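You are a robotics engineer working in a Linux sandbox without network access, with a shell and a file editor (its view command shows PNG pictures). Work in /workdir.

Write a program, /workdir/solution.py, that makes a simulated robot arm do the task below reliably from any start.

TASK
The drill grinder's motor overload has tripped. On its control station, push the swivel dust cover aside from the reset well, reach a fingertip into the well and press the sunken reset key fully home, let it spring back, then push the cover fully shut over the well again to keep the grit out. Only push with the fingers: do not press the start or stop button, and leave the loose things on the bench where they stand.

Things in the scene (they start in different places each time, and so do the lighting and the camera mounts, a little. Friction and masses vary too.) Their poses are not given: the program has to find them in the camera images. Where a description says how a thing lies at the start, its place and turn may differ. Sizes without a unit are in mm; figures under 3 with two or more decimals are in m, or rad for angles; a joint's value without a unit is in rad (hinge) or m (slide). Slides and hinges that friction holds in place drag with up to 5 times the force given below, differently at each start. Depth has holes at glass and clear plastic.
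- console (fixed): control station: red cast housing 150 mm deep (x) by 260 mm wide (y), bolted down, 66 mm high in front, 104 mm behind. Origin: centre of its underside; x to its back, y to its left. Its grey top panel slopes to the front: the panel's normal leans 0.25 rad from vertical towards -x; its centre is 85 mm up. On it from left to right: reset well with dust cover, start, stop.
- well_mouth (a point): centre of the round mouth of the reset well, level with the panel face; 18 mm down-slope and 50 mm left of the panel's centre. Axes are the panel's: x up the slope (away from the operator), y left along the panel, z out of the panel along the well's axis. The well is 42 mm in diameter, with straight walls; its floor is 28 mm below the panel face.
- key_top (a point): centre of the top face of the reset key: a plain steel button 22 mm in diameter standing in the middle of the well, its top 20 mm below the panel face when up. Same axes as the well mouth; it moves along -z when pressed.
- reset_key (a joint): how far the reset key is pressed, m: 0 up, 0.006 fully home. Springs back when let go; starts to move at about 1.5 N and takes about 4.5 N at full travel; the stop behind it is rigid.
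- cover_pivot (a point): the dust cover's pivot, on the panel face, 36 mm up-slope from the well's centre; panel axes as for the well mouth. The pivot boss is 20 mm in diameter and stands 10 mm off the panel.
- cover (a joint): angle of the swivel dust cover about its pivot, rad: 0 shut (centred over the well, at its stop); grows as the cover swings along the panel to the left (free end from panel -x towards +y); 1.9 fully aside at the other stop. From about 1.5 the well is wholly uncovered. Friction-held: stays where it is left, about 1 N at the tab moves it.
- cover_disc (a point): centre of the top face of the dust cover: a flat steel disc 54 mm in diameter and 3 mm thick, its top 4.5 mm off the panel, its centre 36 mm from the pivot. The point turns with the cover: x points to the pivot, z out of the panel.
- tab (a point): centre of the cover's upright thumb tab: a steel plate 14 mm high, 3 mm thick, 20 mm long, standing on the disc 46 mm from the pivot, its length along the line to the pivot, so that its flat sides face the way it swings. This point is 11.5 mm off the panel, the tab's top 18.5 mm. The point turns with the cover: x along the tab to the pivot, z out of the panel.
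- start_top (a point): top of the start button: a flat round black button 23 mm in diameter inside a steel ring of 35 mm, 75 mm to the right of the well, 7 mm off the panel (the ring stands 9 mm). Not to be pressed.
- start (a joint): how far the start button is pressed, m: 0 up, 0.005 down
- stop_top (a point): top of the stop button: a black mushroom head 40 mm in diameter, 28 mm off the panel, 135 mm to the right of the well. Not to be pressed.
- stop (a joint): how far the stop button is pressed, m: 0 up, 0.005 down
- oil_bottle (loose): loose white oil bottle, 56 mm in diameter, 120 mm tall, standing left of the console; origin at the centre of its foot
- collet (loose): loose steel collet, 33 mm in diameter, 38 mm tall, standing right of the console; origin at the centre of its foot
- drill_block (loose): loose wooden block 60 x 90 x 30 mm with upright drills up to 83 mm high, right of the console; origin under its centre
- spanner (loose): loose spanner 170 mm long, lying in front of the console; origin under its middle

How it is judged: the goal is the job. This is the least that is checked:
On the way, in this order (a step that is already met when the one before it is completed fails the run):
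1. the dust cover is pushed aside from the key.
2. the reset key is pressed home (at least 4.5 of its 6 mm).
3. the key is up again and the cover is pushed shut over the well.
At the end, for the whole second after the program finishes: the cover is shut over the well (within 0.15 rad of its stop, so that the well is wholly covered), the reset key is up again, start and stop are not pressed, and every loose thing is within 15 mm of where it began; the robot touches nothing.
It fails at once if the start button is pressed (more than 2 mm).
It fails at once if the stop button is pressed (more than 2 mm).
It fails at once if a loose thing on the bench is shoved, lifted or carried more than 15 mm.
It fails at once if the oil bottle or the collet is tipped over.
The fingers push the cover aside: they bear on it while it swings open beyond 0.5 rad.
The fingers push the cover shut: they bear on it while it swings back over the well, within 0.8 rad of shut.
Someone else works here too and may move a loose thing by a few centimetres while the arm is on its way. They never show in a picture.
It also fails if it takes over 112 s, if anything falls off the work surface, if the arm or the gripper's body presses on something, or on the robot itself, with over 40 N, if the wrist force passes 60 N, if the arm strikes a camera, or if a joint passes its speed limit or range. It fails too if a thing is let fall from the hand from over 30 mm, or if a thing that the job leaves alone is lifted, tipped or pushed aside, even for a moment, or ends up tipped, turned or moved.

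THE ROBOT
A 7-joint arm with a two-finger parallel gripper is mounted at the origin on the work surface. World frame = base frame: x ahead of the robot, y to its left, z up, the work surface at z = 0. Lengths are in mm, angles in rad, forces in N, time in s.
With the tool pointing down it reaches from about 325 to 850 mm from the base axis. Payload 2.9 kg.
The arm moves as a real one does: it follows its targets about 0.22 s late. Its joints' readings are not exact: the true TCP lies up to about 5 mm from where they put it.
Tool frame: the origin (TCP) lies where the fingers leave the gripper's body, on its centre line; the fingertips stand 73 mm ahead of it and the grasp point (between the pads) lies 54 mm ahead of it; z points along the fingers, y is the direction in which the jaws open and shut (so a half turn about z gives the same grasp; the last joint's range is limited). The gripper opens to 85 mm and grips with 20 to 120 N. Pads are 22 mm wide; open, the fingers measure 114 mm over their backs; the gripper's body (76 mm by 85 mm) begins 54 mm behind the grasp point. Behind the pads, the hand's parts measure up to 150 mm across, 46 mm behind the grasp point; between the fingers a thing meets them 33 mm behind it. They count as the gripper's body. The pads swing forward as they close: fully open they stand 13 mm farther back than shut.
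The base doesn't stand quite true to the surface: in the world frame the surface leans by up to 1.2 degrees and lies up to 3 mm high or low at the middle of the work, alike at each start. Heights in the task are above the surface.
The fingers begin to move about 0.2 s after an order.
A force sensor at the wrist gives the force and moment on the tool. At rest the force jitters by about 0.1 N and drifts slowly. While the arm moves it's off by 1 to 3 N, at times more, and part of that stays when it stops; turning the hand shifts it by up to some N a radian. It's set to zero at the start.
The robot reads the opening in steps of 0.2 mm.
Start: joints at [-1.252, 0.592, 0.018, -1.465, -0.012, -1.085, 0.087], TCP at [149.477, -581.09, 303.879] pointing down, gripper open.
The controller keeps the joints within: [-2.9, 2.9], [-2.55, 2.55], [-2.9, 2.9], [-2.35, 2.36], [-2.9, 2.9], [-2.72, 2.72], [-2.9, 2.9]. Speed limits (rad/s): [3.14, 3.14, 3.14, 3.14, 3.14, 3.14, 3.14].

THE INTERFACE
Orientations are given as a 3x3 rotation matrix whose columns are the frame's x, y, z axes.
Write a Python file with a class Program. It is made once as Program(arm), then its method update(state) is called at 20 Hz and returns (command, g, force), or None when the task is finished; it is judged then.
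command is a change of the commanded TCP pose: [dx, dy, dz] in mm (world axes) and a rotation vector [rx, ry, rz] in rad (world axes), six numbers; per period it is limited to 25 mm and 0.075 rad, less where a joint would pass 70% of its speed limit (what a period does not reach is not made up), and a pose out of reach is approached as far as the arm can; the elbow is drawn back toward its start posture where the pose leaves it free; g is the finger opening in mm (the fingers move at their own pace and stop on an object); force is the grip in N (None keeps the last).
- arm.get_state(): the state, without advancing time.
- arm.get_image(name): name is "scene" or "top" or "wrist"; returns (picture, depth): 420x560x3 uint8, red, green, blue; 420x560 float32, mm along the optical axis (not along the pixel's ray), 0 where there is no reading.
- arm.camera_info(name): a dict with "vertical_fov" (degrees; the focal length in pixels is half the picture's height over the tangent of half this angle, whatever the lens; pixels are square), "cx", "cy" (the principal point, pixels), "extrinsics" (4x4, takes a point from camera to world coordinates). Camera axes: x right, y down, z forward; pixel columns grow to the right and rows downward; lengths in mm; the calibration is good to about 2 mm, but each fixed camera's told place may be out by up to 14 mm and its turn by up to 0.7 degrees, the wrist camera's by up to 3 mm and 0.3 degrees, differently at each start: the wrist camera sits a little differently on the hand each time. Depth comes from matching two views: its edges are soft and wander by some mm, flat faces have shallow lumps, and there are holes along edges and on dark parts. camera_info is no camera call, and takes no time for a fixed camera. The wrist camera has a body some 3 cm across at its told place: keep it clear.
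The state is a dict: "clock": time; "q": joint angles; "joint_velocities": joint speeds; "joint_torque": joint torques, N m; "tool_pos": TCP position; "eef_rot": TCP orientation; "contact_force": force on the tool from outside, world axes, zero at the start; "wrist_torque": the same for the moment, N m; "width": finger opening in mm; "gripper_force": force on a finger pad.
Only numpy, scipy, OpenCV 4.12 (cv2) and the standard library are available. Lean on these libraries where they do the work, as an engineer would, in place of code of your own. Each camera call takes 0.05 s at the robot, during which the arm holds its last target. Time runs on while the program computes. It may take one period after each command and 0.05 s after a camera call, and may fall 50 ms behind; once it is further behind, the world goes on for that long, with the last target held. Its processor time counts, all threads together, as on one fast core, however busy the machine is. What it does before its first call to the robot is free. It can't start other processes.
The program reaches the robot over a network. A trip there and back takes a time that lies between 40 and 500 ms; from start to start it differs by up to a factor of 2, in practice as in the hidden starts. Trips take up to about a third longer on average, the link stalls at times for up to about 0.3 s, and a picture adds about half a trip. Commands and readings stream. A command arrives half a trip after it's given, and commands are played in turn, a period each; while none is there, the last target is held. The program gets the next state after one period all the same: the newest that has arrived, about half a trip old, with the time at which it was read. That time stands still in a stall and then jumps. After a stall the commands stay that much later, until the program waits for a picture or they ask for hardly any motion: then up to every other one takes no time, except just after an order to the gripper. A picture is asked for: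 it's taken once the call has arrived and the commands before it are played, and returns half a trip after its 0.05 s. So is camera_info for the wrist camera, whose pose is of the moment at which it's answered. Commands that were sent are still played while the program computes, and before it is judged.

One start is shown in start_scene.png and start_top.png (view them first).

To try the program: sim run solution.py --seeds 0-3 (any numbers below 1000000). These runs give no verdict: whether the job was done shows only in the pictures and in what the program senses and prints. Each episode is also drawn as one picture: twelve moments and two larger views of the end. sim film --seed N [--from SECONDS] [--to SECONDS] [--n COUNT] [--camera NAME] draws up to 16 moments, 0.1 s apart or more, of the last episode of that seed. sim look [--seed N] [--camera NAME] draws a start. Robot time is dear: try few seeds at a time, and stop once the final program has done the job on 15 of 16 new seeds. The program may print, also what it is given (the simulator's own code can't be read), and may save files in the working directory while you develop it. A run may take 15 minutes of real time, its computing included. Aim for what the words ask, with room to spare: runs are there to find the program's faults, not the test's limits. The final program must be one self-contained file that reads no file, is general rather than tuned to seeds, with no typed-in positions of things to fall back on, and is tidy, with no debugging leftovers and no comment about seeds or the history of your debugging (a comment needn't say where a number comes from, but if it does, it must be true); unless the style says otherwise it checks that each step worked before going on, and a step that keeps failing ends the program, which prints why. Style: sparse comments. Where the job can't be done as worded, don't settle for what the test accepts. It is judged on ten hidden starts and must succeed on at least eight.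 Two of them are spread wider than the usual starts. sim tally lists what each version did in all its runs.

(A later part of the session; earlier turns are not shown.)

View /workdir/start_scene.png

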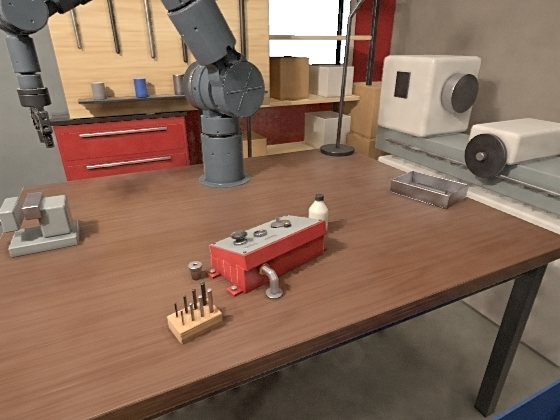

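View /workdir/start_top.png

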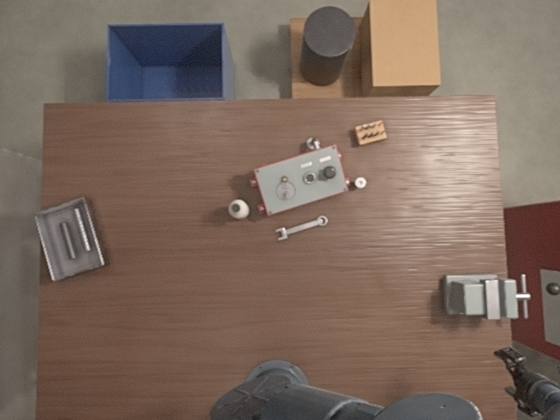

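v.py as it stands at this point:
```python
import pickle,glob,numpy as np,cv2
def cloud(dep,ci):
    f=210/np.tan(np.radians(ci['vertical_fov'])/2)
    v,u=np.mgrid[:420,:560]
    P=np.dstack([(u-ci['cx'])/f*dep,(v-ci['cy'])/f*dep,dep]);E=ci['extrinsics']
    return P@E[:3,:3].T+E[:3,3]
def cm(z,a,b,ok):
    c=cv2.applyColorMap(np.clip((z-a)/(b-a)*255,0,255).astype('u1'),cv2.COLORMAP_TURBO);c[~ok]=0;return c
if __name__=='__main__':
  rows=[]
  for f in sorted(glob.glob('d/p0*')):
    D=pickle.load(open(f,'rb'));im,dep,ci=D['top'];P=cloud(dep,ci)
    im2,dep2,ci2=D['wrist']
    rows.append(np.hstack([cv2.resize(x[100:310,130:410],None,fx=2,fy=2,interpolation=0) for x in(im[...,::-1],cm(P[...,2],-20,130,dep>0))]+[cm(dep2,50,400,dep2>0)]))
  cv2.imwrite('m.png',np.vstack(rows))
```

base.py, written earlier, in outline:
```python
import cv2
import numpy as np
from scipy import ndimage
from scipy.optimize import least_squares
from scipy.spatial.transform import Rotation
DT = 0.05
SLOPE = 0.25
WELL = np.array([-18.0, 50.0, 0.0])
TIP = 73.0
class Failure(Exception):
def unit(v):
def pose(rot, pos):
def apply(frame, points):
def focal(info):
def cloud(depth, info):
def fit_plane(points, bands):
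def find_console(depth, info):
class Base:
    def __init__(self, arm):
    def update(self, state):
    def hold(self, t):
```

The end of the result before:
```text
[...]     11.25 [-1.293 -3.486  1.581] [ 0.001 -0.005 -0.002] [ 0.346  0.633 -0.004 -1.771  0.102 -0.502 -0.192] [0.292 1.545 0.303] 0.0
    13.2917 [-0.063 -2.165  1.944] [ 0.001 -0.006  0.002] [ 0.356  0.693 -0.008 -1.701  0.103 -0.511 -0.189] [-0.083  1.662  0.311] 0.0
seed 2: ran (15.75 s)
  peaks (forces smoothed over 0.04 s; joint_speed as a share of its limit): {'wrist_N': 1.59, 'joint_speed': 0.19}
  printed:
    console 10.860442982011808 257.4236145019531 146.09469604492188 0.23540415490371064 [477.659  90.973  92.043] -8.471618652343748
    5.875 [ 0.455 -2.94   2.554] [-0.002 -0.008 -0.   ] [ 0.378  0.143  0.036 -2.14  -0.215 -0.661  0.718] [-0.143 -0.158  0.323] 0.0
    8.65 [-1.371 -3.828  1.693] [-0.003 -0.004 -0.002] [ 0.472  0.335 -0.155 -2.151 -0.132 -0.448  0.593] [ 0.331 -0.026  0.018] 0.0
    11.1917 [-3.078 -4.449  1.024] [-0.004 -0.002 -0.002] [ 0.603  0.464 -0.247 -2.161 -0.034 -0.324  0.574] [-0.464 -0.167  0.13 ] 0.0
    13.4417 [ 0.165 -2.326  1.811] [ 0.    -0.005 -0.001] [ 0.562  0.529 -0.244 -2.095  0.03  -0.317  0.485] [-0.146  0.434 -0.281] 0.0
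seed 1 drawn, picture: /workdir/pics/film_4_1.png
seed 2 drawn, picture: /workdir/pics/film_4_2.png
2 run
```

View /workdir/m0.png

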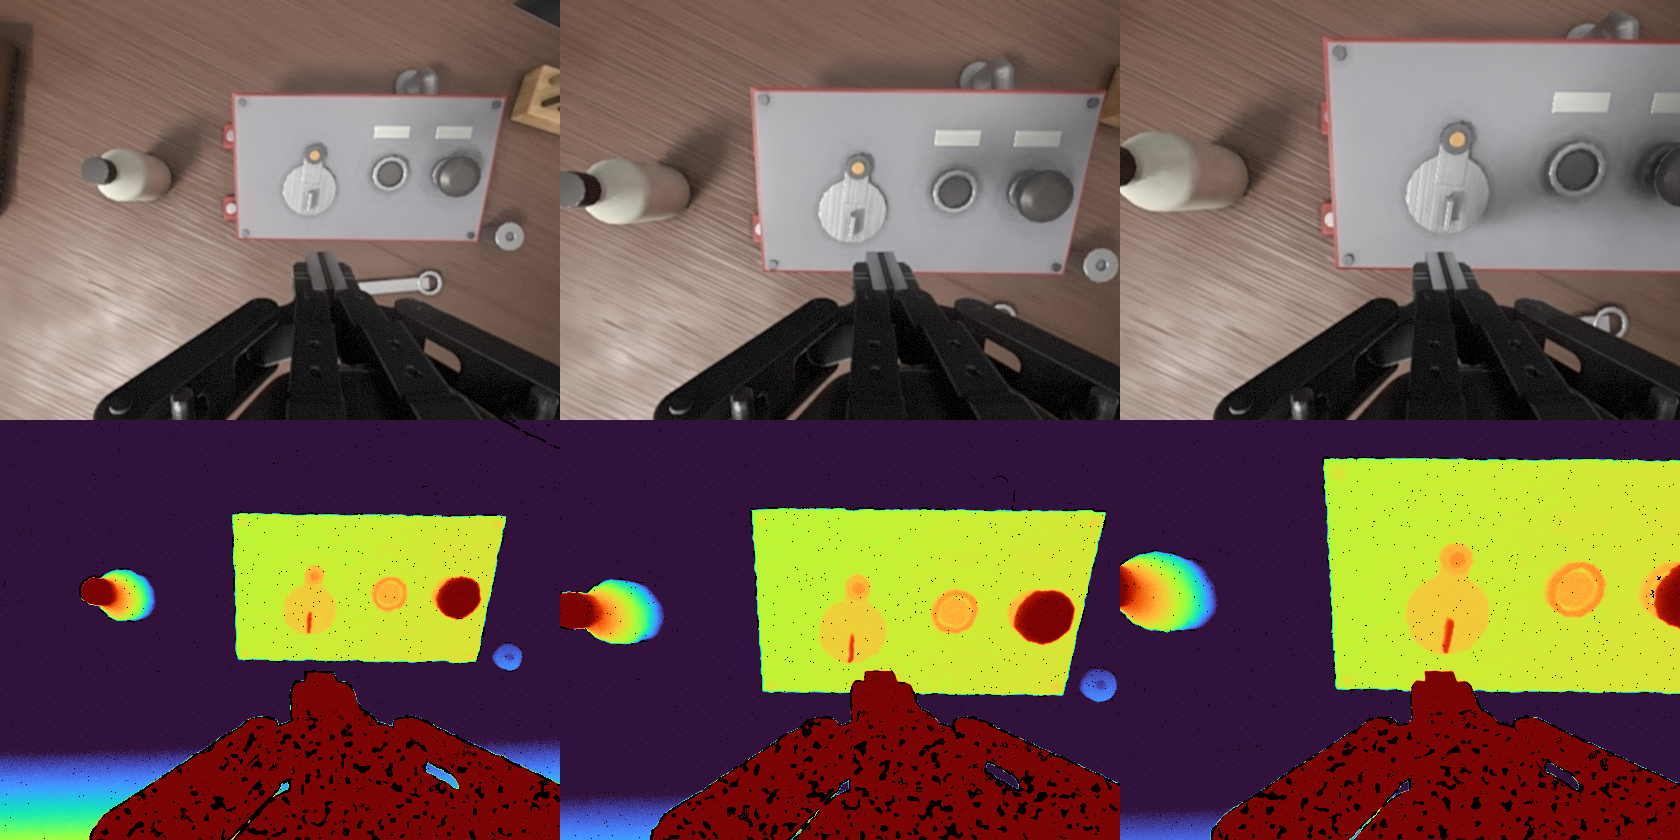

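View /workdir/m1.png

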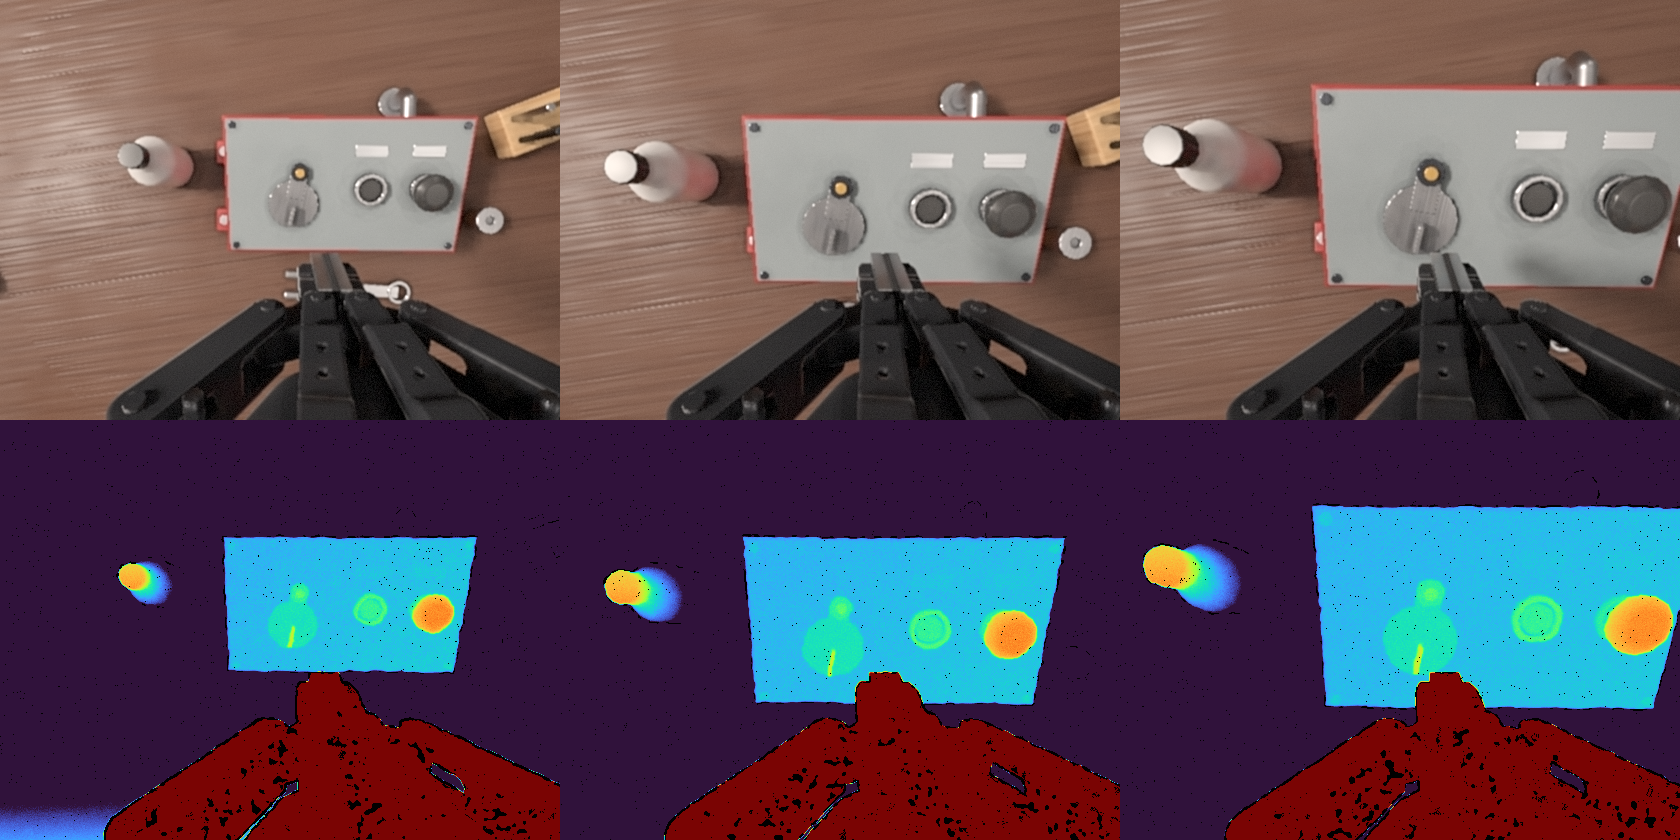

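```bash
cd /workdir; cat > a1.py <<'E'
from v import cm
from base import *
import pickle,glob
np.set_printoptions(precision=2,suppress=True)
rows=[]
for k,f in enumerate(sorted(glob.glob('d/p1*'))):
    D=pickle.load(open(f,'rb'));Wi=np.linalg.inv(D['W'])
    row=[]
    for im,dep,ci,st in D['w']:
        T=pose(st['eef_rot'],st['tool_pos'])
        Pw=cloud(dep,ci);P=apply(np.linalg.inv(T),Pw)
        m=(dep>0)&(P[...,2]<85)&(P[...,2]>20)
        Q=P[m]
        if len(row)==0:
          for z in range(28,80,4):
            q=Q[(Q[:,2]>z)&(Q[:,2]<z+4)&(np.abs(Q[:,1])<30)]
            if len(q): print(z,len(q),'x',np.percentile(q[:,0],[5,50,95]),'y',np.percentile(q[:,1],[1,50,99]))
          c=np.zeros((400,400,3),'u1');c2=c.copy()
          for q in Q:
            cv2.circle(c,(int(200+q[1]*6),int((q[2]-20)*6)),1,(255,255,255));cv2.circle(c2,(int(200+q[0]*6),int((q[2]-20)*6)),1,(255,255,255))
          row+=[c,c2,cv2.resize(im[230:330,275:375,::-1],(400,400),interpolation=cv2.INTER_CUBIC)]
          row.append(cv2.resize(cm(dep,100,180,dep>0)[230:330,275:375],(400,400),interpolation=0))
        L=apply(Wi,Pw);mm=(dep>0)&(np.abs(L[...,2])<20)&(L[...,0]>-40)&(L[...,0]<80)&(L[...,1]<70)&(L[...,1]>-160)
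        c,n=fit_plane(L[mm],(6,3,1.5,1.5,1));r=(L[mm]-c)@n
        print('plane z0',c[2]+n[:2]@c[:2]/n[2],n*100,np.std(r[abs(r)<2]))
    rows.append(np.hstack(row))
cv2.imwrite('m.png',np.vstack(rows))
E
python3 a1.py
```

View /workdir/m.png

View /workdir/pics/film_4_2.png

```text
28 424 x [-1.23 10.35 12.59] y [-27.48  -1.94  22.58]
32 413 x [ 0.71  8.97 11.05] y [-22.41  -1.17  25.75]
36 228 x [ 3.8  10.2  10.87] y [-24.61  -2.48  26.44]
40 279 x [ 2.72  9.92 10.74] y [-17.31  -3.18  19.2 ]
44 321 x [ 2.82  8.39 10.77] y [-17.3   -3.86  23.92]
48 304 x [ 4.58  9.67 10.92] y [-18.48  -4.54  11.45]
52 246 x [ 0.75  7.4  10.76] y [-28.38  -5.07  12.79]
56 219 x [ 5.48  8.12 10.64] y [-15.61  -2.91  11.34]
60 163 x [ 3.52  9.63 10.47] y [-15.35  -4.3   13.08]
64 87 x [-8.83  9.37 10.38] y [-17.11  -2.12  18.93]
68 25 x [-18.24   2.42   9.24] y [-16.55  -6.82  20.95]
72 11 x [-6.81  1.15  7.09] y [-14.6    6.36  13.19]
76 11 x [-13.81   1.17   4.91] y [-13.81   5.85  19.08]
plane z0 8.433651941808522 [ 0.53  1.03 99.99] 0.7322709957835948
plane z0 8.214131650846593 [ 0.47  1.   99.99] 0.6825060655502246
plane z0 8.650300336149563 [ 0.13  1.03 99.99] 0.6703877944184186
plane z0 8.48442410082342 [ 0.51  1.09 99.99] 0.6470179929580467
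28 456 x [ 0.72  9.48 11.39] y [-27.25   2.1   25.58]
32 393 x [-0.83  6.94 10.04] y [-26.26   1.52  28.01]
36 286 x [3.01 8.88 9.61] y [-19.01   0.1   25.6 ]
40 263 x [0.59 8.9  9.62] y [-14.58  -1.62  22.51]
44 313 x [-1.3   7.63  9.61] y [-18.09  -1.95  23.92]
48 280 x [0.1  7.25 9.63] y [-24.68  -1.92  13.49]
52 263 x [0.91 5.66 9.45] y [-16.13  -2.22  18.89]
56 239 x [3.44 7.32 9.38] y [-18.62  -2.13  15.19]
60 202 x [4.38 8.67 9.4 ] y [-12.67  -1.6   16.01]
64 103 x [1.4  8.82 9.33] y [-13.55  -0.31  16.27]
68 50 x [-13.25   3.87   8.51] y [-20.59  -5.79  19.21]
72 18 x [-18.46   4.71   6.9 ] y [-16.06   0.8   14.16]
76 9 x [-22.61  -7.76   4.69] y [-18.8    4.31  24.7 ]
plane z0 -9.690111933124703 [ 0.77  0.71 99.99] 0.7484444888816951
plane z0 -9.771471414040443 [  0.68   0.62 100.  ] 0.7071067446575149
plane z0 -9.759688183044581 [  0.58   0.58 100.  ] 0.6892625015916981
plane z0 -9.825802357623507 [  0.66   0.63 100.  ] 0.6713163958380153
```

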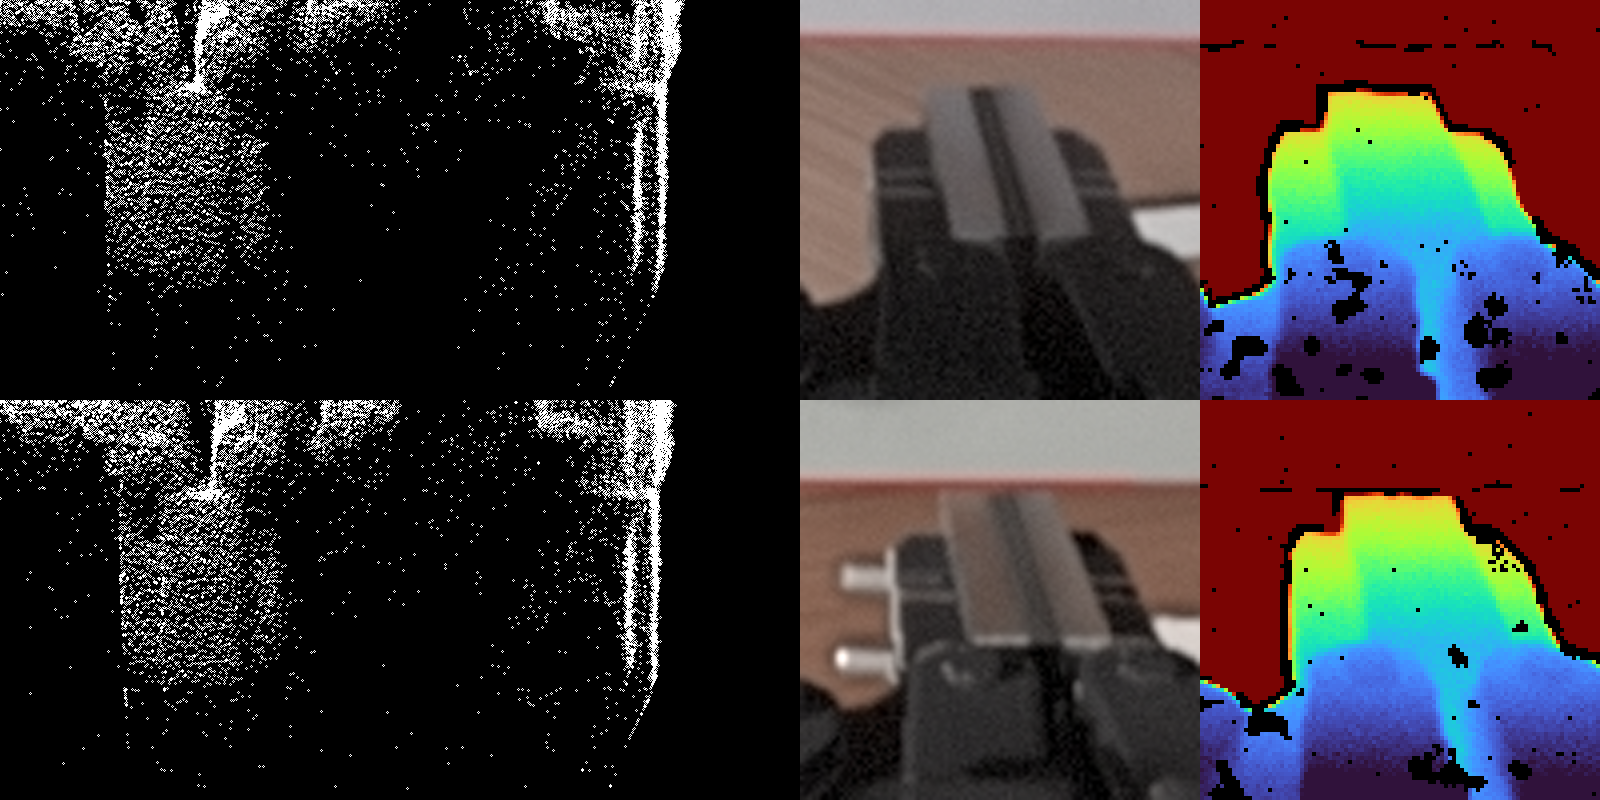

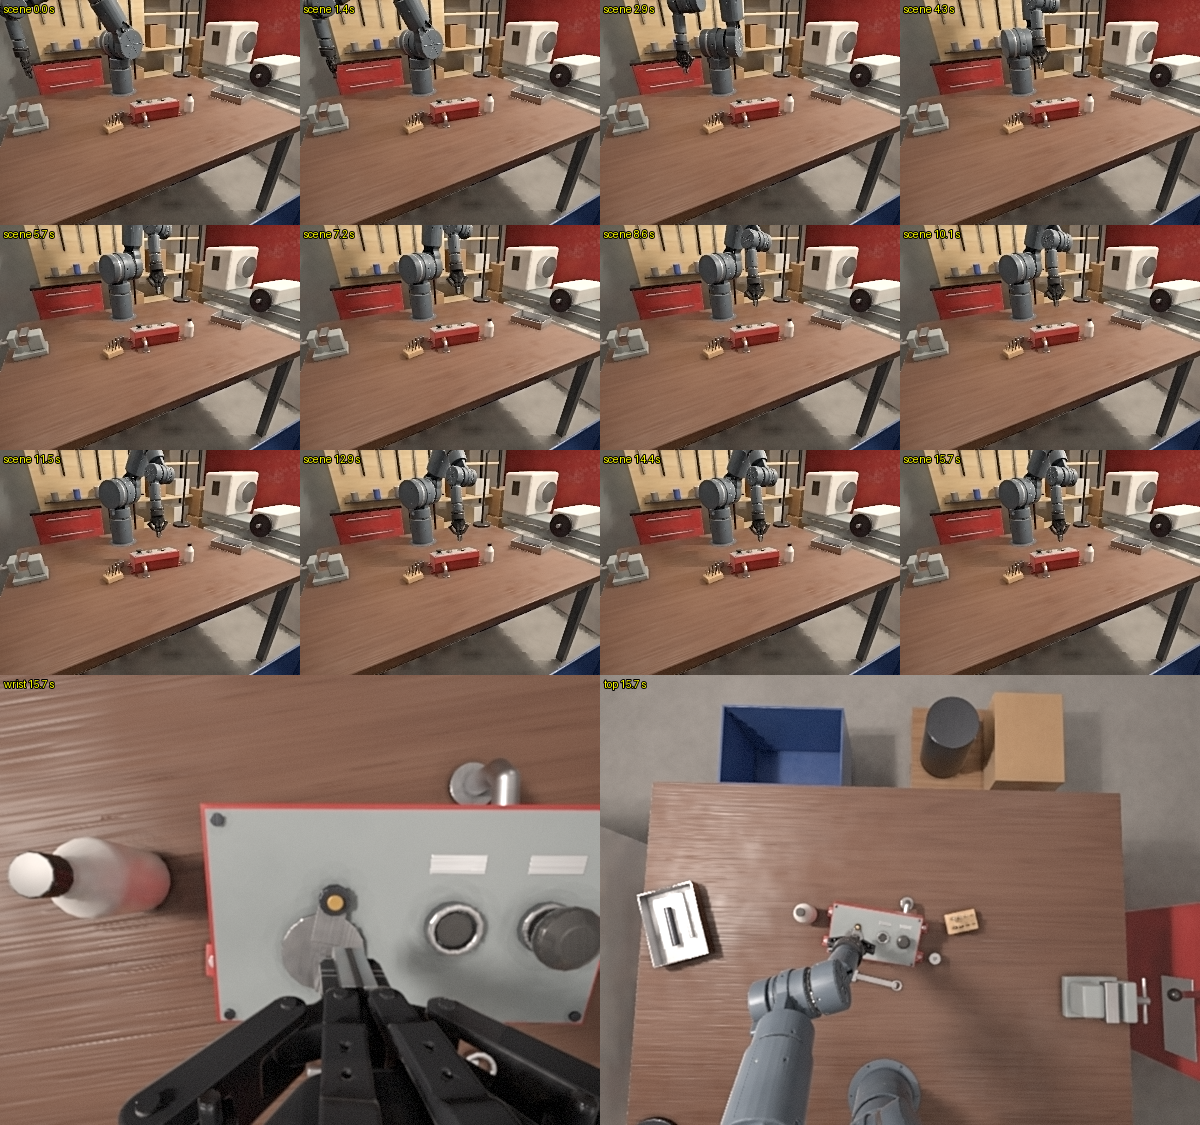

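```bash
cd /workdir; cat > a2.py <<'E'
from v import cm
from base import *
import pickle,glob
np.set_printoptions(precision=2,suppress=True,linewidth=150)
D=pickle.load(open(sorted(glob.glob('d/p1*'))[1],'rb'))
for s,p,r in D['log'][85::2]: print('%.2f'%s['clock'],p,s['tool_pos']-p-[0,-2.98,2.4],s['contact_force'],'%.3f'%np.abs(s['joint_velocities']).max())
rows=[]
for k,f in enumerate(sorted(glob.glob('d/p1*'))):
    D=pickle.load(open(f,'rb'));row=[];row2=[]
    for im,dep,ci,st in D['w']:
        T=pose(st['eef_rot'],st['tool_pos']);C=np.linalg.inv(T)@ci['extrinsics']
        # face of the pads
        P=apply(np.linalg.inv(T),cloud(dep,ci))
        m=(dep>0)&(P[...,2]>42)&(P[...,2]<60)&(abs(P[...,1])<12)&(P[...,0]>0)
        face=np.percentile(P[m][:,0],75)
        yy,zz=np.meshgrid(np.arange(-25,25,.125),np.arange(30,80,.125))
        G=apply(np.linalg.inv(C),np.dstack([0*yy+face,yy,zz]));f_=focal(ci)
        mu,mv=(G[...,0]/G[...,2]*f_+ci['cx']).astype('f4'),(G[...,1]/G[...,2]*f_+ci['cy']).astype('f4')
        a=cv2.remap(im[...,::-1].copy(),mu,mv,cv2.INTER_CUBIC);d=cv2.remap(dep,mu,mv,0)
        b=cm(d-G[...,2],-3,12,d>0)
        for x in(a,b):
            cv2.line(x,(200,0),(200,400),(0,255,255));cv2.line(x,(0,344),(400,344),(0,255,255))
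        if len(row)<4: row+=[a,b]
        print(face,C[:3,3])
    rows.append(np.hstack(row))
cv2.imwrite('m.png',np.vstack(rows))
E
python3 a2.py
```

View /workdir/m.png

```text
4.58 [420.46  95.94 328.23] [-24.28 -47.86   1.58] [-0.27  0.25  0.22] 0.311
4.67 [421.28  97.98 328.32] [-20.49 -38.65   1.99] [-0.49  0.05  0.75] 0.291
4.73 [421.38  98.24 328.33] [-16.64 -31.79   2.39] [ 0.96 -0.14  1.47] 0.271
4.73 [421.38  98.24 328.33] [-16.64 -31.79   2.39] [ 0.96 -0.14  1.47] 0.271
4.98 [421.38  98.24 328.33] [-4.59 -8.81 -0.29] [-0.12  0.03 -1.48] 0.207
5.08 [421.38  98.24 328.33] [-2.25 -4.59 -0.51] [ 0.27  0.35 -0.79] 0.146
5.18 [421.38  98.24 328.33] [-0.9  -2.02 -0.34] [ 0.02  0.02 -0.55] 0.122
5.28 [421.38  98.24 328.33] [-0.11 -0.77  0.03] [-0.09  0.11  0.13] 0.124
5.38 [421.38  98.24 328.33] [ 0.55 -0.33  0.34] [-0.3   0.61 -0.05] 0.132
5.49 [421.38  98.24 328.33] [ 1.13 -0.27  0.53] [-0.28  0.42  0.03] 0.133
5.55 [421.38  98.24 328.33] [ 1.38 -0.32  0.63] [-0.43  0.09 -0.04] 0.132
5.61 [421.38  98.24 328.33] [ 1.53 -0.29  0.67] [-0.12  0.14  0.19] 0.131
5.70 [421.38  98.24 328.33] [1.16 0.11 0.39] [-0.09  0.19  0.29] 0.128
5.88 [421.38  98.24 328.33] [0.45 0.04 0.15] [-0.14 -0.16  0.32] 0.122
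6.86 [422.03  97.18 325.01] [-0.56  1.11  3.38] [-0.09  0.35  0.23] 0.002
6.96 [423.71  94.4  316.37] [-2.25  3.87 12.01] [0.09 0.5  0.13] 0.001
7.07 [426.05  90.54 304.33] [-4.59  7.74 24.02] [-0.    0.11  0.17] 0.001
7.17 [428.68  86.21 290.84] [-7.23 12.06 37.49] [0.01 0.29 0.03] 0.011
7.25 [431.21  82.04 277.84] [-10.02  15.82  50.05] [-0.43  0.37  0.36] 0.054
7.35 [433.27  78.64 267.26] [-12.79  16.99  57.78] [-1.6   0.43  0.29] 0.115
7.44 [434.48  76.64 261.04] [-9.44 18.5  59.56] [-0.02 -0.29  0.74] 0.351
7.56 [434.65  76.37 260.17] [-6.07 16.24 48.79] [0.34 0.02 0.55] 0.333
7.65 [434.65  76.37 260.17] [-4.85 13.35 37.14] [-0.35 -0.35  0.24] 0.384
7.72 [434.65  76.37 260.17] [-3.33 11.69 28.73] [ 0.06  0.06 -0.83] 0.377
7.80 [434.65  76.37 260.17] [-1.73  9.73 18.8 ] [-0.49  0.27  0.22] 0.327
7.91 [434.65  76.37 260.17] [-0.35  7.12  8.41] [-0.51 -0.12 -0.21] 0.232
8.07 [434.65  76.37 260.17] [-0.1   2.55  1.92] [-0.36  0.84  0.41] 0.083
8.15 [434.65  76.37 260.17] [0.19 0.26 1.36] [0.36 0.1  0.34] 0.076
8.27 [434.65  76.37 260.17] [-0.57 -2.68  0.49] [-0.3   0.16 -0.18] 0.070
8.37 [434.65  76.37 260.17] [-1.83 -2.83 -0.52] [-0.14  0.34  0.11] 0.066
8.44 [434.65  76.37 260.17] [-2.85 -2.59 -1.3 ] [ 0.62 -0.24 -0.12] 0.065
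8.55 [434.65  76.37 260.17] [-2.95 -1.91 -1.52] [ 0.34  0.23 -0.43] 0.061
8.65 [434.65  76.37 260.17] [-1.37 -0.85 -0.71] [ 0.33 -0.03  0.02] 0.060
9.62 [433.92  78.6  255.65] [ 1.26 -1.98  4.67] [-0.02  0.09 -0.16] 0.001
9.71 [432.18  83.92 244.87] [ 3.01 -7.31 15.44] [ 0.02 -0.03 -0.11] 0.001
9.81 [430.1   90.28 232.  ] [  5.08 -13.67  28.3 ] [-0.04  0.21 -0.24] 0.001
9.94 [428.36  95.6  221.22] [  6.82 -18.99  39.07] [-0.04 -0.25  0.16] 0.004
10.04 [427.63  97.84 216.7 ] [  7.1  -21.02  43.02] [-0.07  0.31  0.76] 0.057
10.12 [427.63  97.84 216.7 ] [  6.1  -19.79  40.38] [-0.63 -0.97  0.31] 0.146
10.25 [427.63  97.84 216.7 ] [  9.56 -12.12  31.83] [ 1.16 -0.55  1.07] 0.332
10.34 [427.63  97.84 216.7 ] [ 5.71 -7.94 19.97] [-0.33  0.13  0.01] 0.292
10.44 [427.63  97.84 216.7 ] [ 3.   -3.59  9.11] [ 0.07  0.45 -0.52] 0.233
10.54 [427.63  97.84 216.7 ] [ 1.12 -1.37  2.94] [-0.21  0.48 -0.69] 0.106
10.64 [427.63  97.84 216.7 ] [ 0.64 -0.49  1.27] [ 0.16  0.31 -0.3 ] 0.066
10.74 [427.63  97.84 216.7 ] [ 0.41 -0.19  1.11] [ 0.13  0.55 -0.06] 0.065
10.85 [427.63  97.84 216.7 ] [-0.41 -0.39  0.65] [ 0.13 -0.06  0.16] 0.061
10.94 [427.63  97.84 216.7 ] [-1.31 -0.73 -0.03] [0.01 0.   0.11] 0.059
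10.99 [427.63  97.84 216.7 ] [-1.82 -0.93 -0.41] [ 0.55 -0.04  0.01] 0.059
11.08 [427.63  97.84 216.7 ] [-2.67 -1.29 -1.04] [ 0.1  -0.01  0.23] 0.053
12.04 [428.95  97.64 215.88] [-0.36  0.63  1.07] [0.13 0.02 0.02] 0.044
12.13 [437.02  96.47 210.88] [-9.22  1.45  5.86] [-0.18  0.18 -0.44] 0.004
12.27 [446.76  95.04 204.85] [-18.94   2.88  11.89] [0.18 0.1  0.01] 0.002
12.29 [451.49  94.35 201.92] [-23.65   3.58  14.83] [ 0.05  0.27 -0.39] 0.002
12.39 [451.49  94.35 201.92] [-23.66   3.57  14.81] [-0.01  0.17  0.06] 0.015
12.57 [451.49  94.35 201.92] [-20.31   3.83  13.17] [ 0.35  0.9  -0.37] 0.102
12.66 [451.49  94.35 201.92] [-16.54   1.3   10.3 ] [-0.17 -0.48  0.92] 0.165
12.74 [451.49  94.35 201.92] [-11.95   0.68   6.01] [0.43 0.54 0.41] 0.181
12.78 [451.49  94.35 201.92] [-9.72  0.25  3.93] [0.78 1.04 0.04] 0.154
12.97 [451.49  94.35 201.92] [-2.86 -0.79 -0.07] [ 0.21 -0.04  0.03] 0.056
13.07 [451.49  94.35 201.92] [-1.57 -0.34  0.05] [ 0.16  0.21 -0.32] 0.046
13.17 [451.49  94.35 201.92] [-0.7   0.43  0.16] [0.05 0.09 0.34] 0.041
13.26 [451.49  94.35 201.92] [-0.34  0.96 -0.11] [-0.17  0.7   0.24] 0.041
13.36 [451.49  94.35 201.92] [-0.11  1.37 -0.56] [-0.09  0.11  0.07] 0.039
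13.44 [451.49  94.35 201.92] [ 0.17  0.65 -0.59] [-0.15  0.43 -0.28] 0.047
10.428964802351231 [ 74.9  -21.78 -69.45]
10.358491029665515 [ 74.9  -21.77 -69.45]
10.354404496106696 [ 74.9  -21.78 -69.45]
10.314851176166883 [ 74.9  -21.79 -69.45]
9.18619179472006 [ 74.9  -21.78 -69.45]
9.0841752064905 [ 74.88 -21.79 -69.43]
9.087927548559392 [ 74.89 -21.78 -69.45]
9.11259089221035 [ 74.89 -21.79 -69.45]
```

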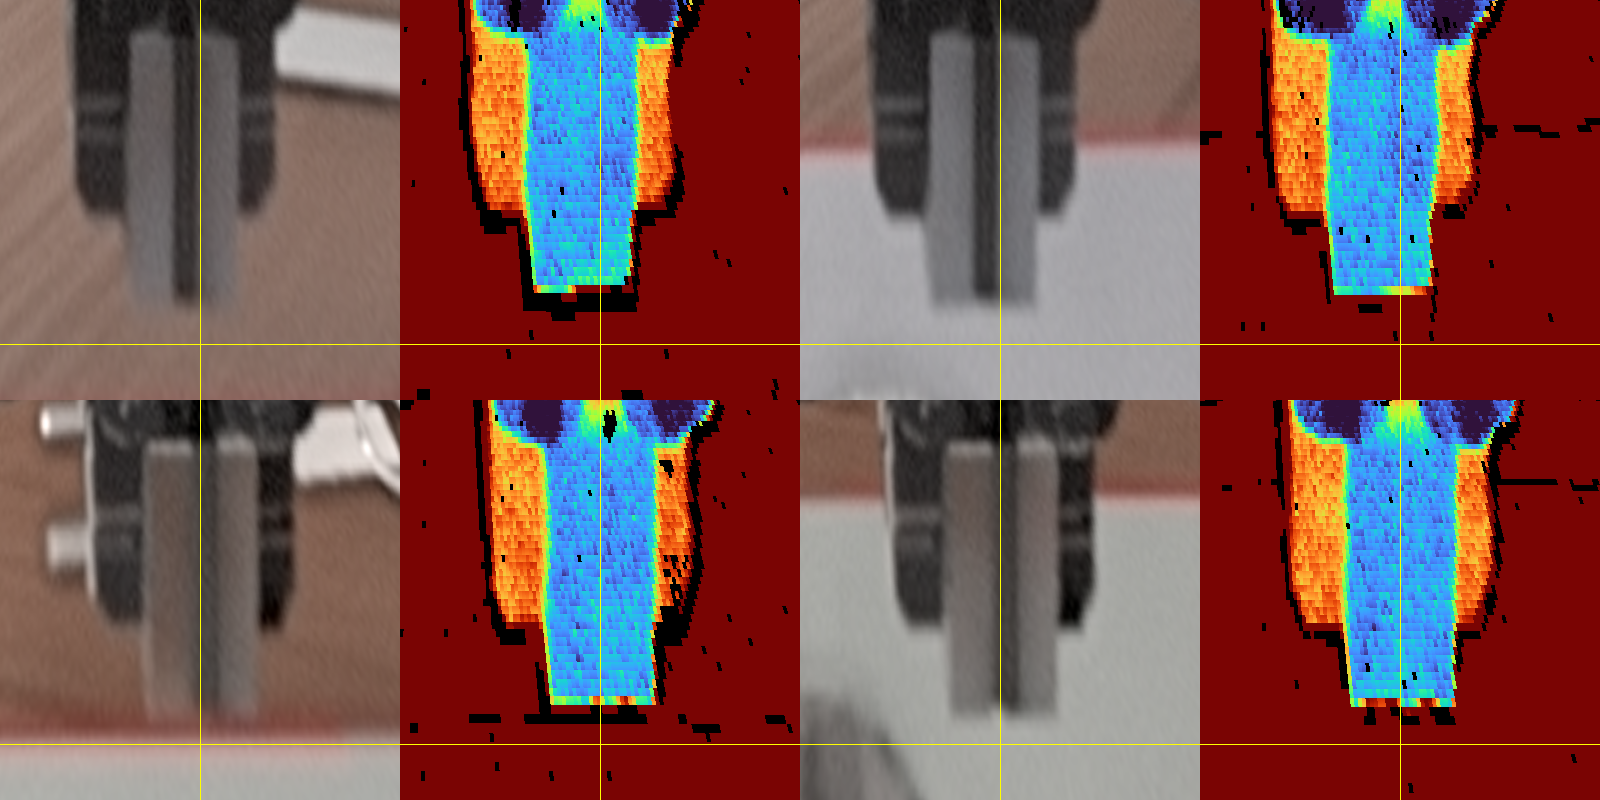

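```bash
cd /workdir; cat > a3.py <<'E'
import pickle,glob,numpy as np
np.set_printoptions(precision=3,suppress=True,linewidth=170)
for f in sorted(glob.glob('d/p1*')):
  D=pickle.load(open(f,'rb'))
  for s,p,r in D['log'][80::4]: print('%.2f'%s['clock'],(s['tool_pos']-p-[0,-2.98,2.4]).round(1),s['q'],s['joint_velocities'])
  print()
E
python3 a3.py; for s in $(seq 10 33); do sim look --seed $s --camera top >/dev/null; done; python3 -c "
import cv2,numpy as np
im=[cv2.imread(f'pics/look_{i}.png')[80:400,130:410] for i in range(8,32)]
cv2.imwrite('m.png',np.vstack([np.hstack(im[k:k+6]) for k in range(0,24,6)]))
"
```

View /workdir/m.png

```text
4.28 [-49.4 -79.5   3.5] [-0.102  0.21   0.176 -2.053  0.023 -0.685  0.015] [ 0.357  0.135  0.063  0.173 -0.093  0.018  0.031]
4.48 [-45.1 -72.4   3.6] [-0.035  0.238  0.187 -2.015  0.005 -0.684  0.018] [ 0.309  0.151  0.047  0.202 -0.088 -0.001 -0.001]
4.67 [-37.  -63.7   3.6] [ 0.02   0.272  0.198 -1.969 -0.015 -0.684  0.018] [ 0.263  0.22   0.067  0.268 -0.102 -0.001 -0.   ]
4.89 [-25.8 -49.1   0.2] [ 0.072  0.317  0.207 -1.916 -0.034 -0.684  0.009] [ 0.219  0.174  0.026  0.236 -0.072 -0.046 -0.061]
5.09 [-20.7 -38.1  -0.4] [ 0.112  0.347  0.21  -1.871 -0.046 -0.699 -0.005] [ 0.18   0.134  0.005  0.21  -0.047 -0.055 -0.073]
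5.28 [-14.7 -26.2  -0.4] [ 0.143  0.371  0.21  -1.834 -0.052 -0.709 -0.019] [ 0.149  0.115  0.     0.178 -0.024 -0.048 -0.075]
5.47 [ -7.9 -10.9  -0.5] [ 0.169  0.391  0.21  -1.803 -0.055 -0.718 -0.033] [ 0.126  0.091 -0.012  0.144  0.002 -0.037 -0.072]
5.69 [-2.  -3.5 -0.1] [ 0.191  0.406  0.196 -1.778 -0.055 -0.725 -0.048] [ 0.089  0.052 -0.076  0.088  0.001 -0.023 -0.061]
5.88 [ 0.1 -1.4  0.2] [ 0.206  0.414  0.18  -1.765 -0.05  -0.728 -0.059] [ 0.072  0.028 -0.085  0.045  0.087 -0.014 -0.051]
6.08 [ 0.1 -0.5  0.2] [ 0.219  0.418  0.164 -1.758 -0.038 -0.73  -0.068] [ 0.063  0.023 -0.082  0.037  0.059 -0.008 -0.045]
6.29 [ 0.  -0.1  0.1] [ 0.232  0.423  0.147 -1.751 -0.026 -0.731 -0.077] [ 0.058  0.022 -0.077  0.031  0.05  -0.007 -0.042]
6.43 [ 0. -0. -0.] [ 0.24   0.426  0.136 -1.746 -0.019 -0.732 -0.083] [ 0.053  0.02  -0.072  0.03   0.046 -0.006 -0.04 ]
7.22 [-1.1  0.5  3.3] [ 0.268  0.436  0.098 -1.731  0.005 -0.736 -0.104] [ 0.003  0.    -0.005  0.002  0.004 -0.001 -0.004]
7.43 [-8.1  3.3 24.1] [ 0.268  0.436  0.097 -1.731  0.006 -0.736 -0.105] [ 0.008  0.007 -0.013  0.004  0.009  0.001 -0.013]
7.63 [-17.6   5.3  45.3] [ 0.271  0.446  0.091 -1.73   0.009 -0.736 -0.111] [ 0.004  0.113 -0.04  -0.006  0.029  0.038 -0.052]
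7.82 [-16.4   7.2  47.3] [ 0.271  0.475  0.085 -1.73   0.014 -0.701 -0.123] [-0.001  0.204 -0.032  0.001  0.027  0.216 -0.078]
8.03 [-8.4  7.3 21.8] [ 0.27   0.525  0.078 -1.73   0.02  -0.651 -0.141] [-0.022  0.228 -0.022  0.002  0.03   0.213 -0.081]
8.23 [-3.3  2.1  3.5] [ 0.263  0.559  0.072 -1.73   0.026 -0.621 -0.155] [-0.016  0.091 -0.033  0.001  0.033  0.081 -0.052]
8.43 [-1.4 -0.2  0.5] [ 0.263  0.566  0.066 -1.728  0.032 -0.613 -0.163] [-0.003  0.01  -0.036  0.04   0.031  0.019 -0.033]
8.63 [ 0.7 -2.8  0.9] [ 0.263  0.568  0.058 -1.723  0.039 -0.612 -0.169] [ 0.     0.017 -0.033  0.015  0.032 -0.001 -0.027]
8.83 [ 0.8 -2.4  0.2] [ 0.268  0.571  0.052 -1.72   0.045 -0.612 -0.174] [ 0.041  0.013 -0.026  0.016  0.029 -0.001 -0.025]
9.03 [ 0.6 -0.5  0.2] [ 0.275  0.573  0.046 -1.717  0.051 -0.612 -0.179] [ 0.028  0.01  -0.029  0.014  0.027  0.    -0.023]
9.79 [ 7.4 -4.8 15.5] [ 0.284  0.577  0.035 -1.712  0.062 -0.612 -0.188] [ 0.001  0.    -0.002  0.     0.    -0.001  0.   ]
10.00 [ 16.4 -11.8  37.5] [ 0.288  0.58   0.031 -1.711  0.064 -0.612 -0.188] [ 0.061  0.047 -0.035  0.002  0.028 -0.    -0.   ]
10.19 [12.7 -7.8 27.7] [ 0.306  0.597  0.024 -1.731  0.071 -0.575 -0.187] [ 0.095  0.101 -0.046 -0.169  0.041  0.233  0.061]
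10.39 [ 3.6 -2.4  8.4] [ 0.327  0.619  0.015 -1.761  0.08  -0.526 -0.182] [ 0.09   0.097 -0.038 -0.108  0.044  0.188  0.015]
10.60 [ 0.6 -0.3  1.2] [ 0.337  0.628  0.008 -1.771  0.087 -0.506 -0.181] [ 0.025  0.009 -0.026 -0.008  0.027  0.041  0.   ]
10.81 [ 0.4 -0.1  0.9] [ 0.341  0.629  0.004 -1.771  0.093 -0.502 -0.183] [ 0.014  0.008 -0.018  0.002  0.024  0.003 -0.02 ]
11.00 [-0.4 -0.3 -0. ] [ 0.343  0.631  0.    -1.771  0.097 -0.502 -0.187] [ 0.012  0.009 -0.017  0.     0.02  -0.001 -0.022]
11.20 [-1.1 -0.5 -0.7] [ 0.346  0.632 -0.003 -1.771  0.101 -0.502 -0.191] [ 0.012  0.005 -0.015 -0.001  0.02   0.    -0.018]
11.96 [-8.1 -4.2  5.8] [ 0.351  0.635 -0.01  -1.766  0.109 -0.502 -0.199] [ 0.001  0.    -0.001  0.003  0.001 -0.001 -0.001]
12.14 [-20.4 -10.6  14.8] [ 0.351  0.636 -0.01  -1.764  0.109 -0.502 -0.199] [ 0.004  0.03  -0.001  0.046  0.    -0.     0.001]
12.34 [-10.1  -6.2   9. ] [ 0.352  0.66  -0.01  -1.736  0.109 -0.502 -0.195] [ 0.002  0.191  0.002  0.189  0.    -0.     0.053]
12.55 [-2.5 -3.6 -0.3] [ 0.352  0.688 -0.01  -1.71   0.104 -0.508 -0.188] [ 0.005  0.044 -0.002  0.055 -0.02  -0.009  0.013]
12.73 [-0.3 -1.5  0.5] [ 0.353  0.69  -0.009 -1.704  0.103 -0.509 -0.187] [ 0.011  0.003  0.017  0.018  0.001 -0.005 -0.001]
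12.93 [ 0.1 -0.2  0.8] [ 0.354  0.69  -0.008 -1.702  0.103 -0.51  -0.187] [ 0.004  0.002  0.001  0.006 -0.    -0.003 -0.001]
13.12 [0.3 0.4 0.5] [ 0.355  0.691 -0.008 -1.701  0.103 -0.51  -0.187] [ 0.004  0.022  0.003  0.002  0.    -0.003  0.   ]

4.31 [-34.6 -72.4   0.5] [ 0.065  0.016  0.147 -2.267 -0.146 -0.66   0.624] [ 0.383  0.099  0.055  0.095 -0.159  0.018  0.276]
4.53 [-26.1 -52.3   1.4] [ 0.144  0.04   0.153 -2.244 -0.178 -0.658  0.676] [ 0.325  0.109 -0.001  0.111 -0.127  0.     0.189]
4.71 [-18.5 -34.9   2.3] [ 0.197  0.06   0.152 -2.223 -0.199 -0.659  0.705] [ 0.279  0.144  0.001  0.157 -0.134  0.004  0.139]
4.93 [ -6.1 -11.5   0.2] [ 0.253  0.097  0.146 -2.191 -0.22  -0.658  0.727] [ 0.217  0.134 -0.1    0.109 -0.058 -0.002  0.062]
5.13 [-1.5 -3.2 -0.5] [ 0.288  0.115  0.127 -2.173 -0.227 -0.658  0.734] [ 0.124  0.05  -0.079  0.056 -0.015 -0.     0.013]
5.33 [ 0.2 -0.5  0.2] [ 0.312  0.122  0.107 -2.163 -0.228 -0.658  0.735] [ 0.126  0.04  -0.127  0.049 -0.     0.    -0.   ]
5.50 [ 1.2 -0.3  0.5] [ 0.334  0.129  0.084 -2.155 -0.228 -0.658  0.731] [ 0.124  0.04  -0.133  0.044  0.     0.001 -0.04 ]
5.65 [ 1.4 -0.1  0.5] [ 0.352  0.135  0.064 -2.149 -0.224 -0.658  0.726] [ 0.12   0.036 -0.129  0.04   0.064 -0.001 -0.036]
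6.77 [-0.1  0.4  0.9] [ 0.439  0.162 -0.032 -2.118 -0.195 -0.662  0.699] [ 0.004  0.001 -0.004  0.001  0.002  0.    -0.001]
7.01 [-3.4  5.7 17.7] [ 0.439  0.162 -0.032 -2.118 -0.194 -0.662  0.699] [ 0.001  0.001 -0.    -0.001  0.001 -0.001 -0.   ]
7.22 [-8.6 14.1 44. ] [ 0.441  0.163 -0.034 -2.118 -0.194 -0.662  0.698] [ 0.024  0.017 -0.036  0.003  0.009  0.    -0.018]
7.39 [-12.4  17.6  59.6] [ 0.445  0.177 -0.047 -2.118 -0.192 -0.653  0.691] [ 0.018  0.154 -0.104  0.     0.016  0.263 -0.06 ]
7.60 [-5.7 14.8 43.5] [ 0.446  0.223 -0.07  -2.131 -0.188 -0.583  0.674] [ 0.002  0.271 -0.119 -0.107  0.026  0.36  -0.106]
7.75 [-2.6 10.9 24.6] [ 0.446  0.265 -0.087 -2.145 -0.183 -0.526  0.657] [ 0.001  0.28  -0.107 -0.08   0.04   0.361 -0.116]
8.02 [-0.3  4.   2.8] [ 0.446  0.317 -0.112 -2.159 -0.169 -0.461  0.63 ] [ 0.001  0.07  -0.084 -0.016  0.061  0.102 -0.079]
8.22 [-0.1 -1.7  0.9] [ 0.446  0.323 -0.128 -2.159 -0.156 -0.45   0.616] [ 0.009  0.028 -0.081  0.003  0.061  0.019 -0.062]
8.42 [-2.5 -2.7 -1.1] [ 0.457  0.329 -0.141 -2.159 -0.144 -0.448  0.605] [ 0.063  0.027 -0.056  0.002  0.052  0.001 -0.05 ]
8.60 [-2.1 -1.3 -1.1] [ 0.469  0.334 -0.152 -2.153 -0.135 -0.448  0.596] [ 0.061  0.023 -0.06   0.054  0.054 -0.001 -0.05 ]
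9.62 [ 2.  -4.4  9.5] [ 0.499  0.347 -0.187 -2.134 -0.101 -0.448  0.565] [ 0.001  0.001 -0.001 -0.     0.001 -0.001 -0.001]
9.89 [  6.  -16.6  34.2] [ 0.499  0.347 -0.188 -2.134 -0.101 -0.448  0.565] [ 0.     0.001  0.     0.    -0.001 -0.    -0.   ]
10.07 [  6.7 -20.7  42.3] [ 0.504  0.351 -0.191 -2.134 -0.099 -0.448  0.565] [ 0.083  0.076 -0.047  0.001  0.025 -0.     0.001]
10.29 [  8.  -10.1  26.5] [ 0.538  0.393 -0.205 -2.142 -0.091 -0.395  0.585] [ 0.202  0.286 -0.077 -0.13   0.062  0.308  0.109]
10.49 [ 1.9 -2.2  5.3] [ 0.573  0.442 -0.219 -2.159 -0.077 -0.342  0.601] [ 0.117  0.153 -0.062 -0.044  0.071  0.161  0.023]
10.69 [ 0.6 -0.2  1.2] [ 0.588  0.455 -0.23  -2.162 -0.064 -0.326  0.601] [ 0.043  0.013 -0.044  0.001  0.064  0.033  0.   ]
10.89 [-0.8 -0.5  0.4] [ 0.595  0.458 -0.237 -2.162 -0.051 -0.324  0.59 ] [ 0.03   0.022 -0.036 -0.     0.061  0.002 -0.059]
11.03 [-2.2 -1.1 -0.7] [ 0.599  0.461 -0.242 -2.162 -0.043 -0.324  0.582] [ 0.026  0.022 -0.033  0.002  0.056 -0.    -0.054]
12.08 [-4.2  0.9  3.1] [ 0.615  0.471 -0.263 -2.146 -0.008 -0.326  0.548] [ 0.    -0.    -0.001 -0.003  0.003 -0.036 -0.001]
12.28 [-22.3   3.4  14. ] [ 0.615  0.471 -0.263 -2.146 -0.007 -0.327  0.548] [-0.001  0.001  0.     0.002 -0.     0.001  0.   ]
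12.52 [-22.2   4.3  14.1] [ 0.615  0.475 -0.263 -2.142 -0.005 -0.327  0.542] [-0.028  0.073  0.014  0.075  0.037  0.003 -0.065]
12.71 [-13.8   1.    7.8] [ 0.591  0.498 -0.254 -2.124  0.001 -0.327  0.526] [-0.186  0.161  0.111  0.12   0.034  0.    -0.103]
12.83 [-7.4 -0.3  1.9] [ 0.571  0.516 -0.244 -2.111  0.005 -0.325  0.514] [-0.111  0.11   0.048  0.076  0.04   0.065 -0.079]
13.12 [-1.1  0.2  0.1] [ 0.562  0.525 -0.241 -2.1    0.017 -0.318  0.498] [ 0.002  0.006  0.001  0.021  0.042  0.009 -0.044]
13.31 [-0.2  1.1 -0.3] [ 0.562  0.527 -0.241 -2.097  0.025 -0.317  0.49 ] [-0.     0.014 -0.     0.013  0.04   0.    -0.037]
13.44 [ 0.2  0.7 -0.6] [ 0.562  0.529 -0.244 -2.095  0.03  -0.317  0.485] [-0.006  0.01  -0.047  0.013  0.038 -0.001 -0.036]
```

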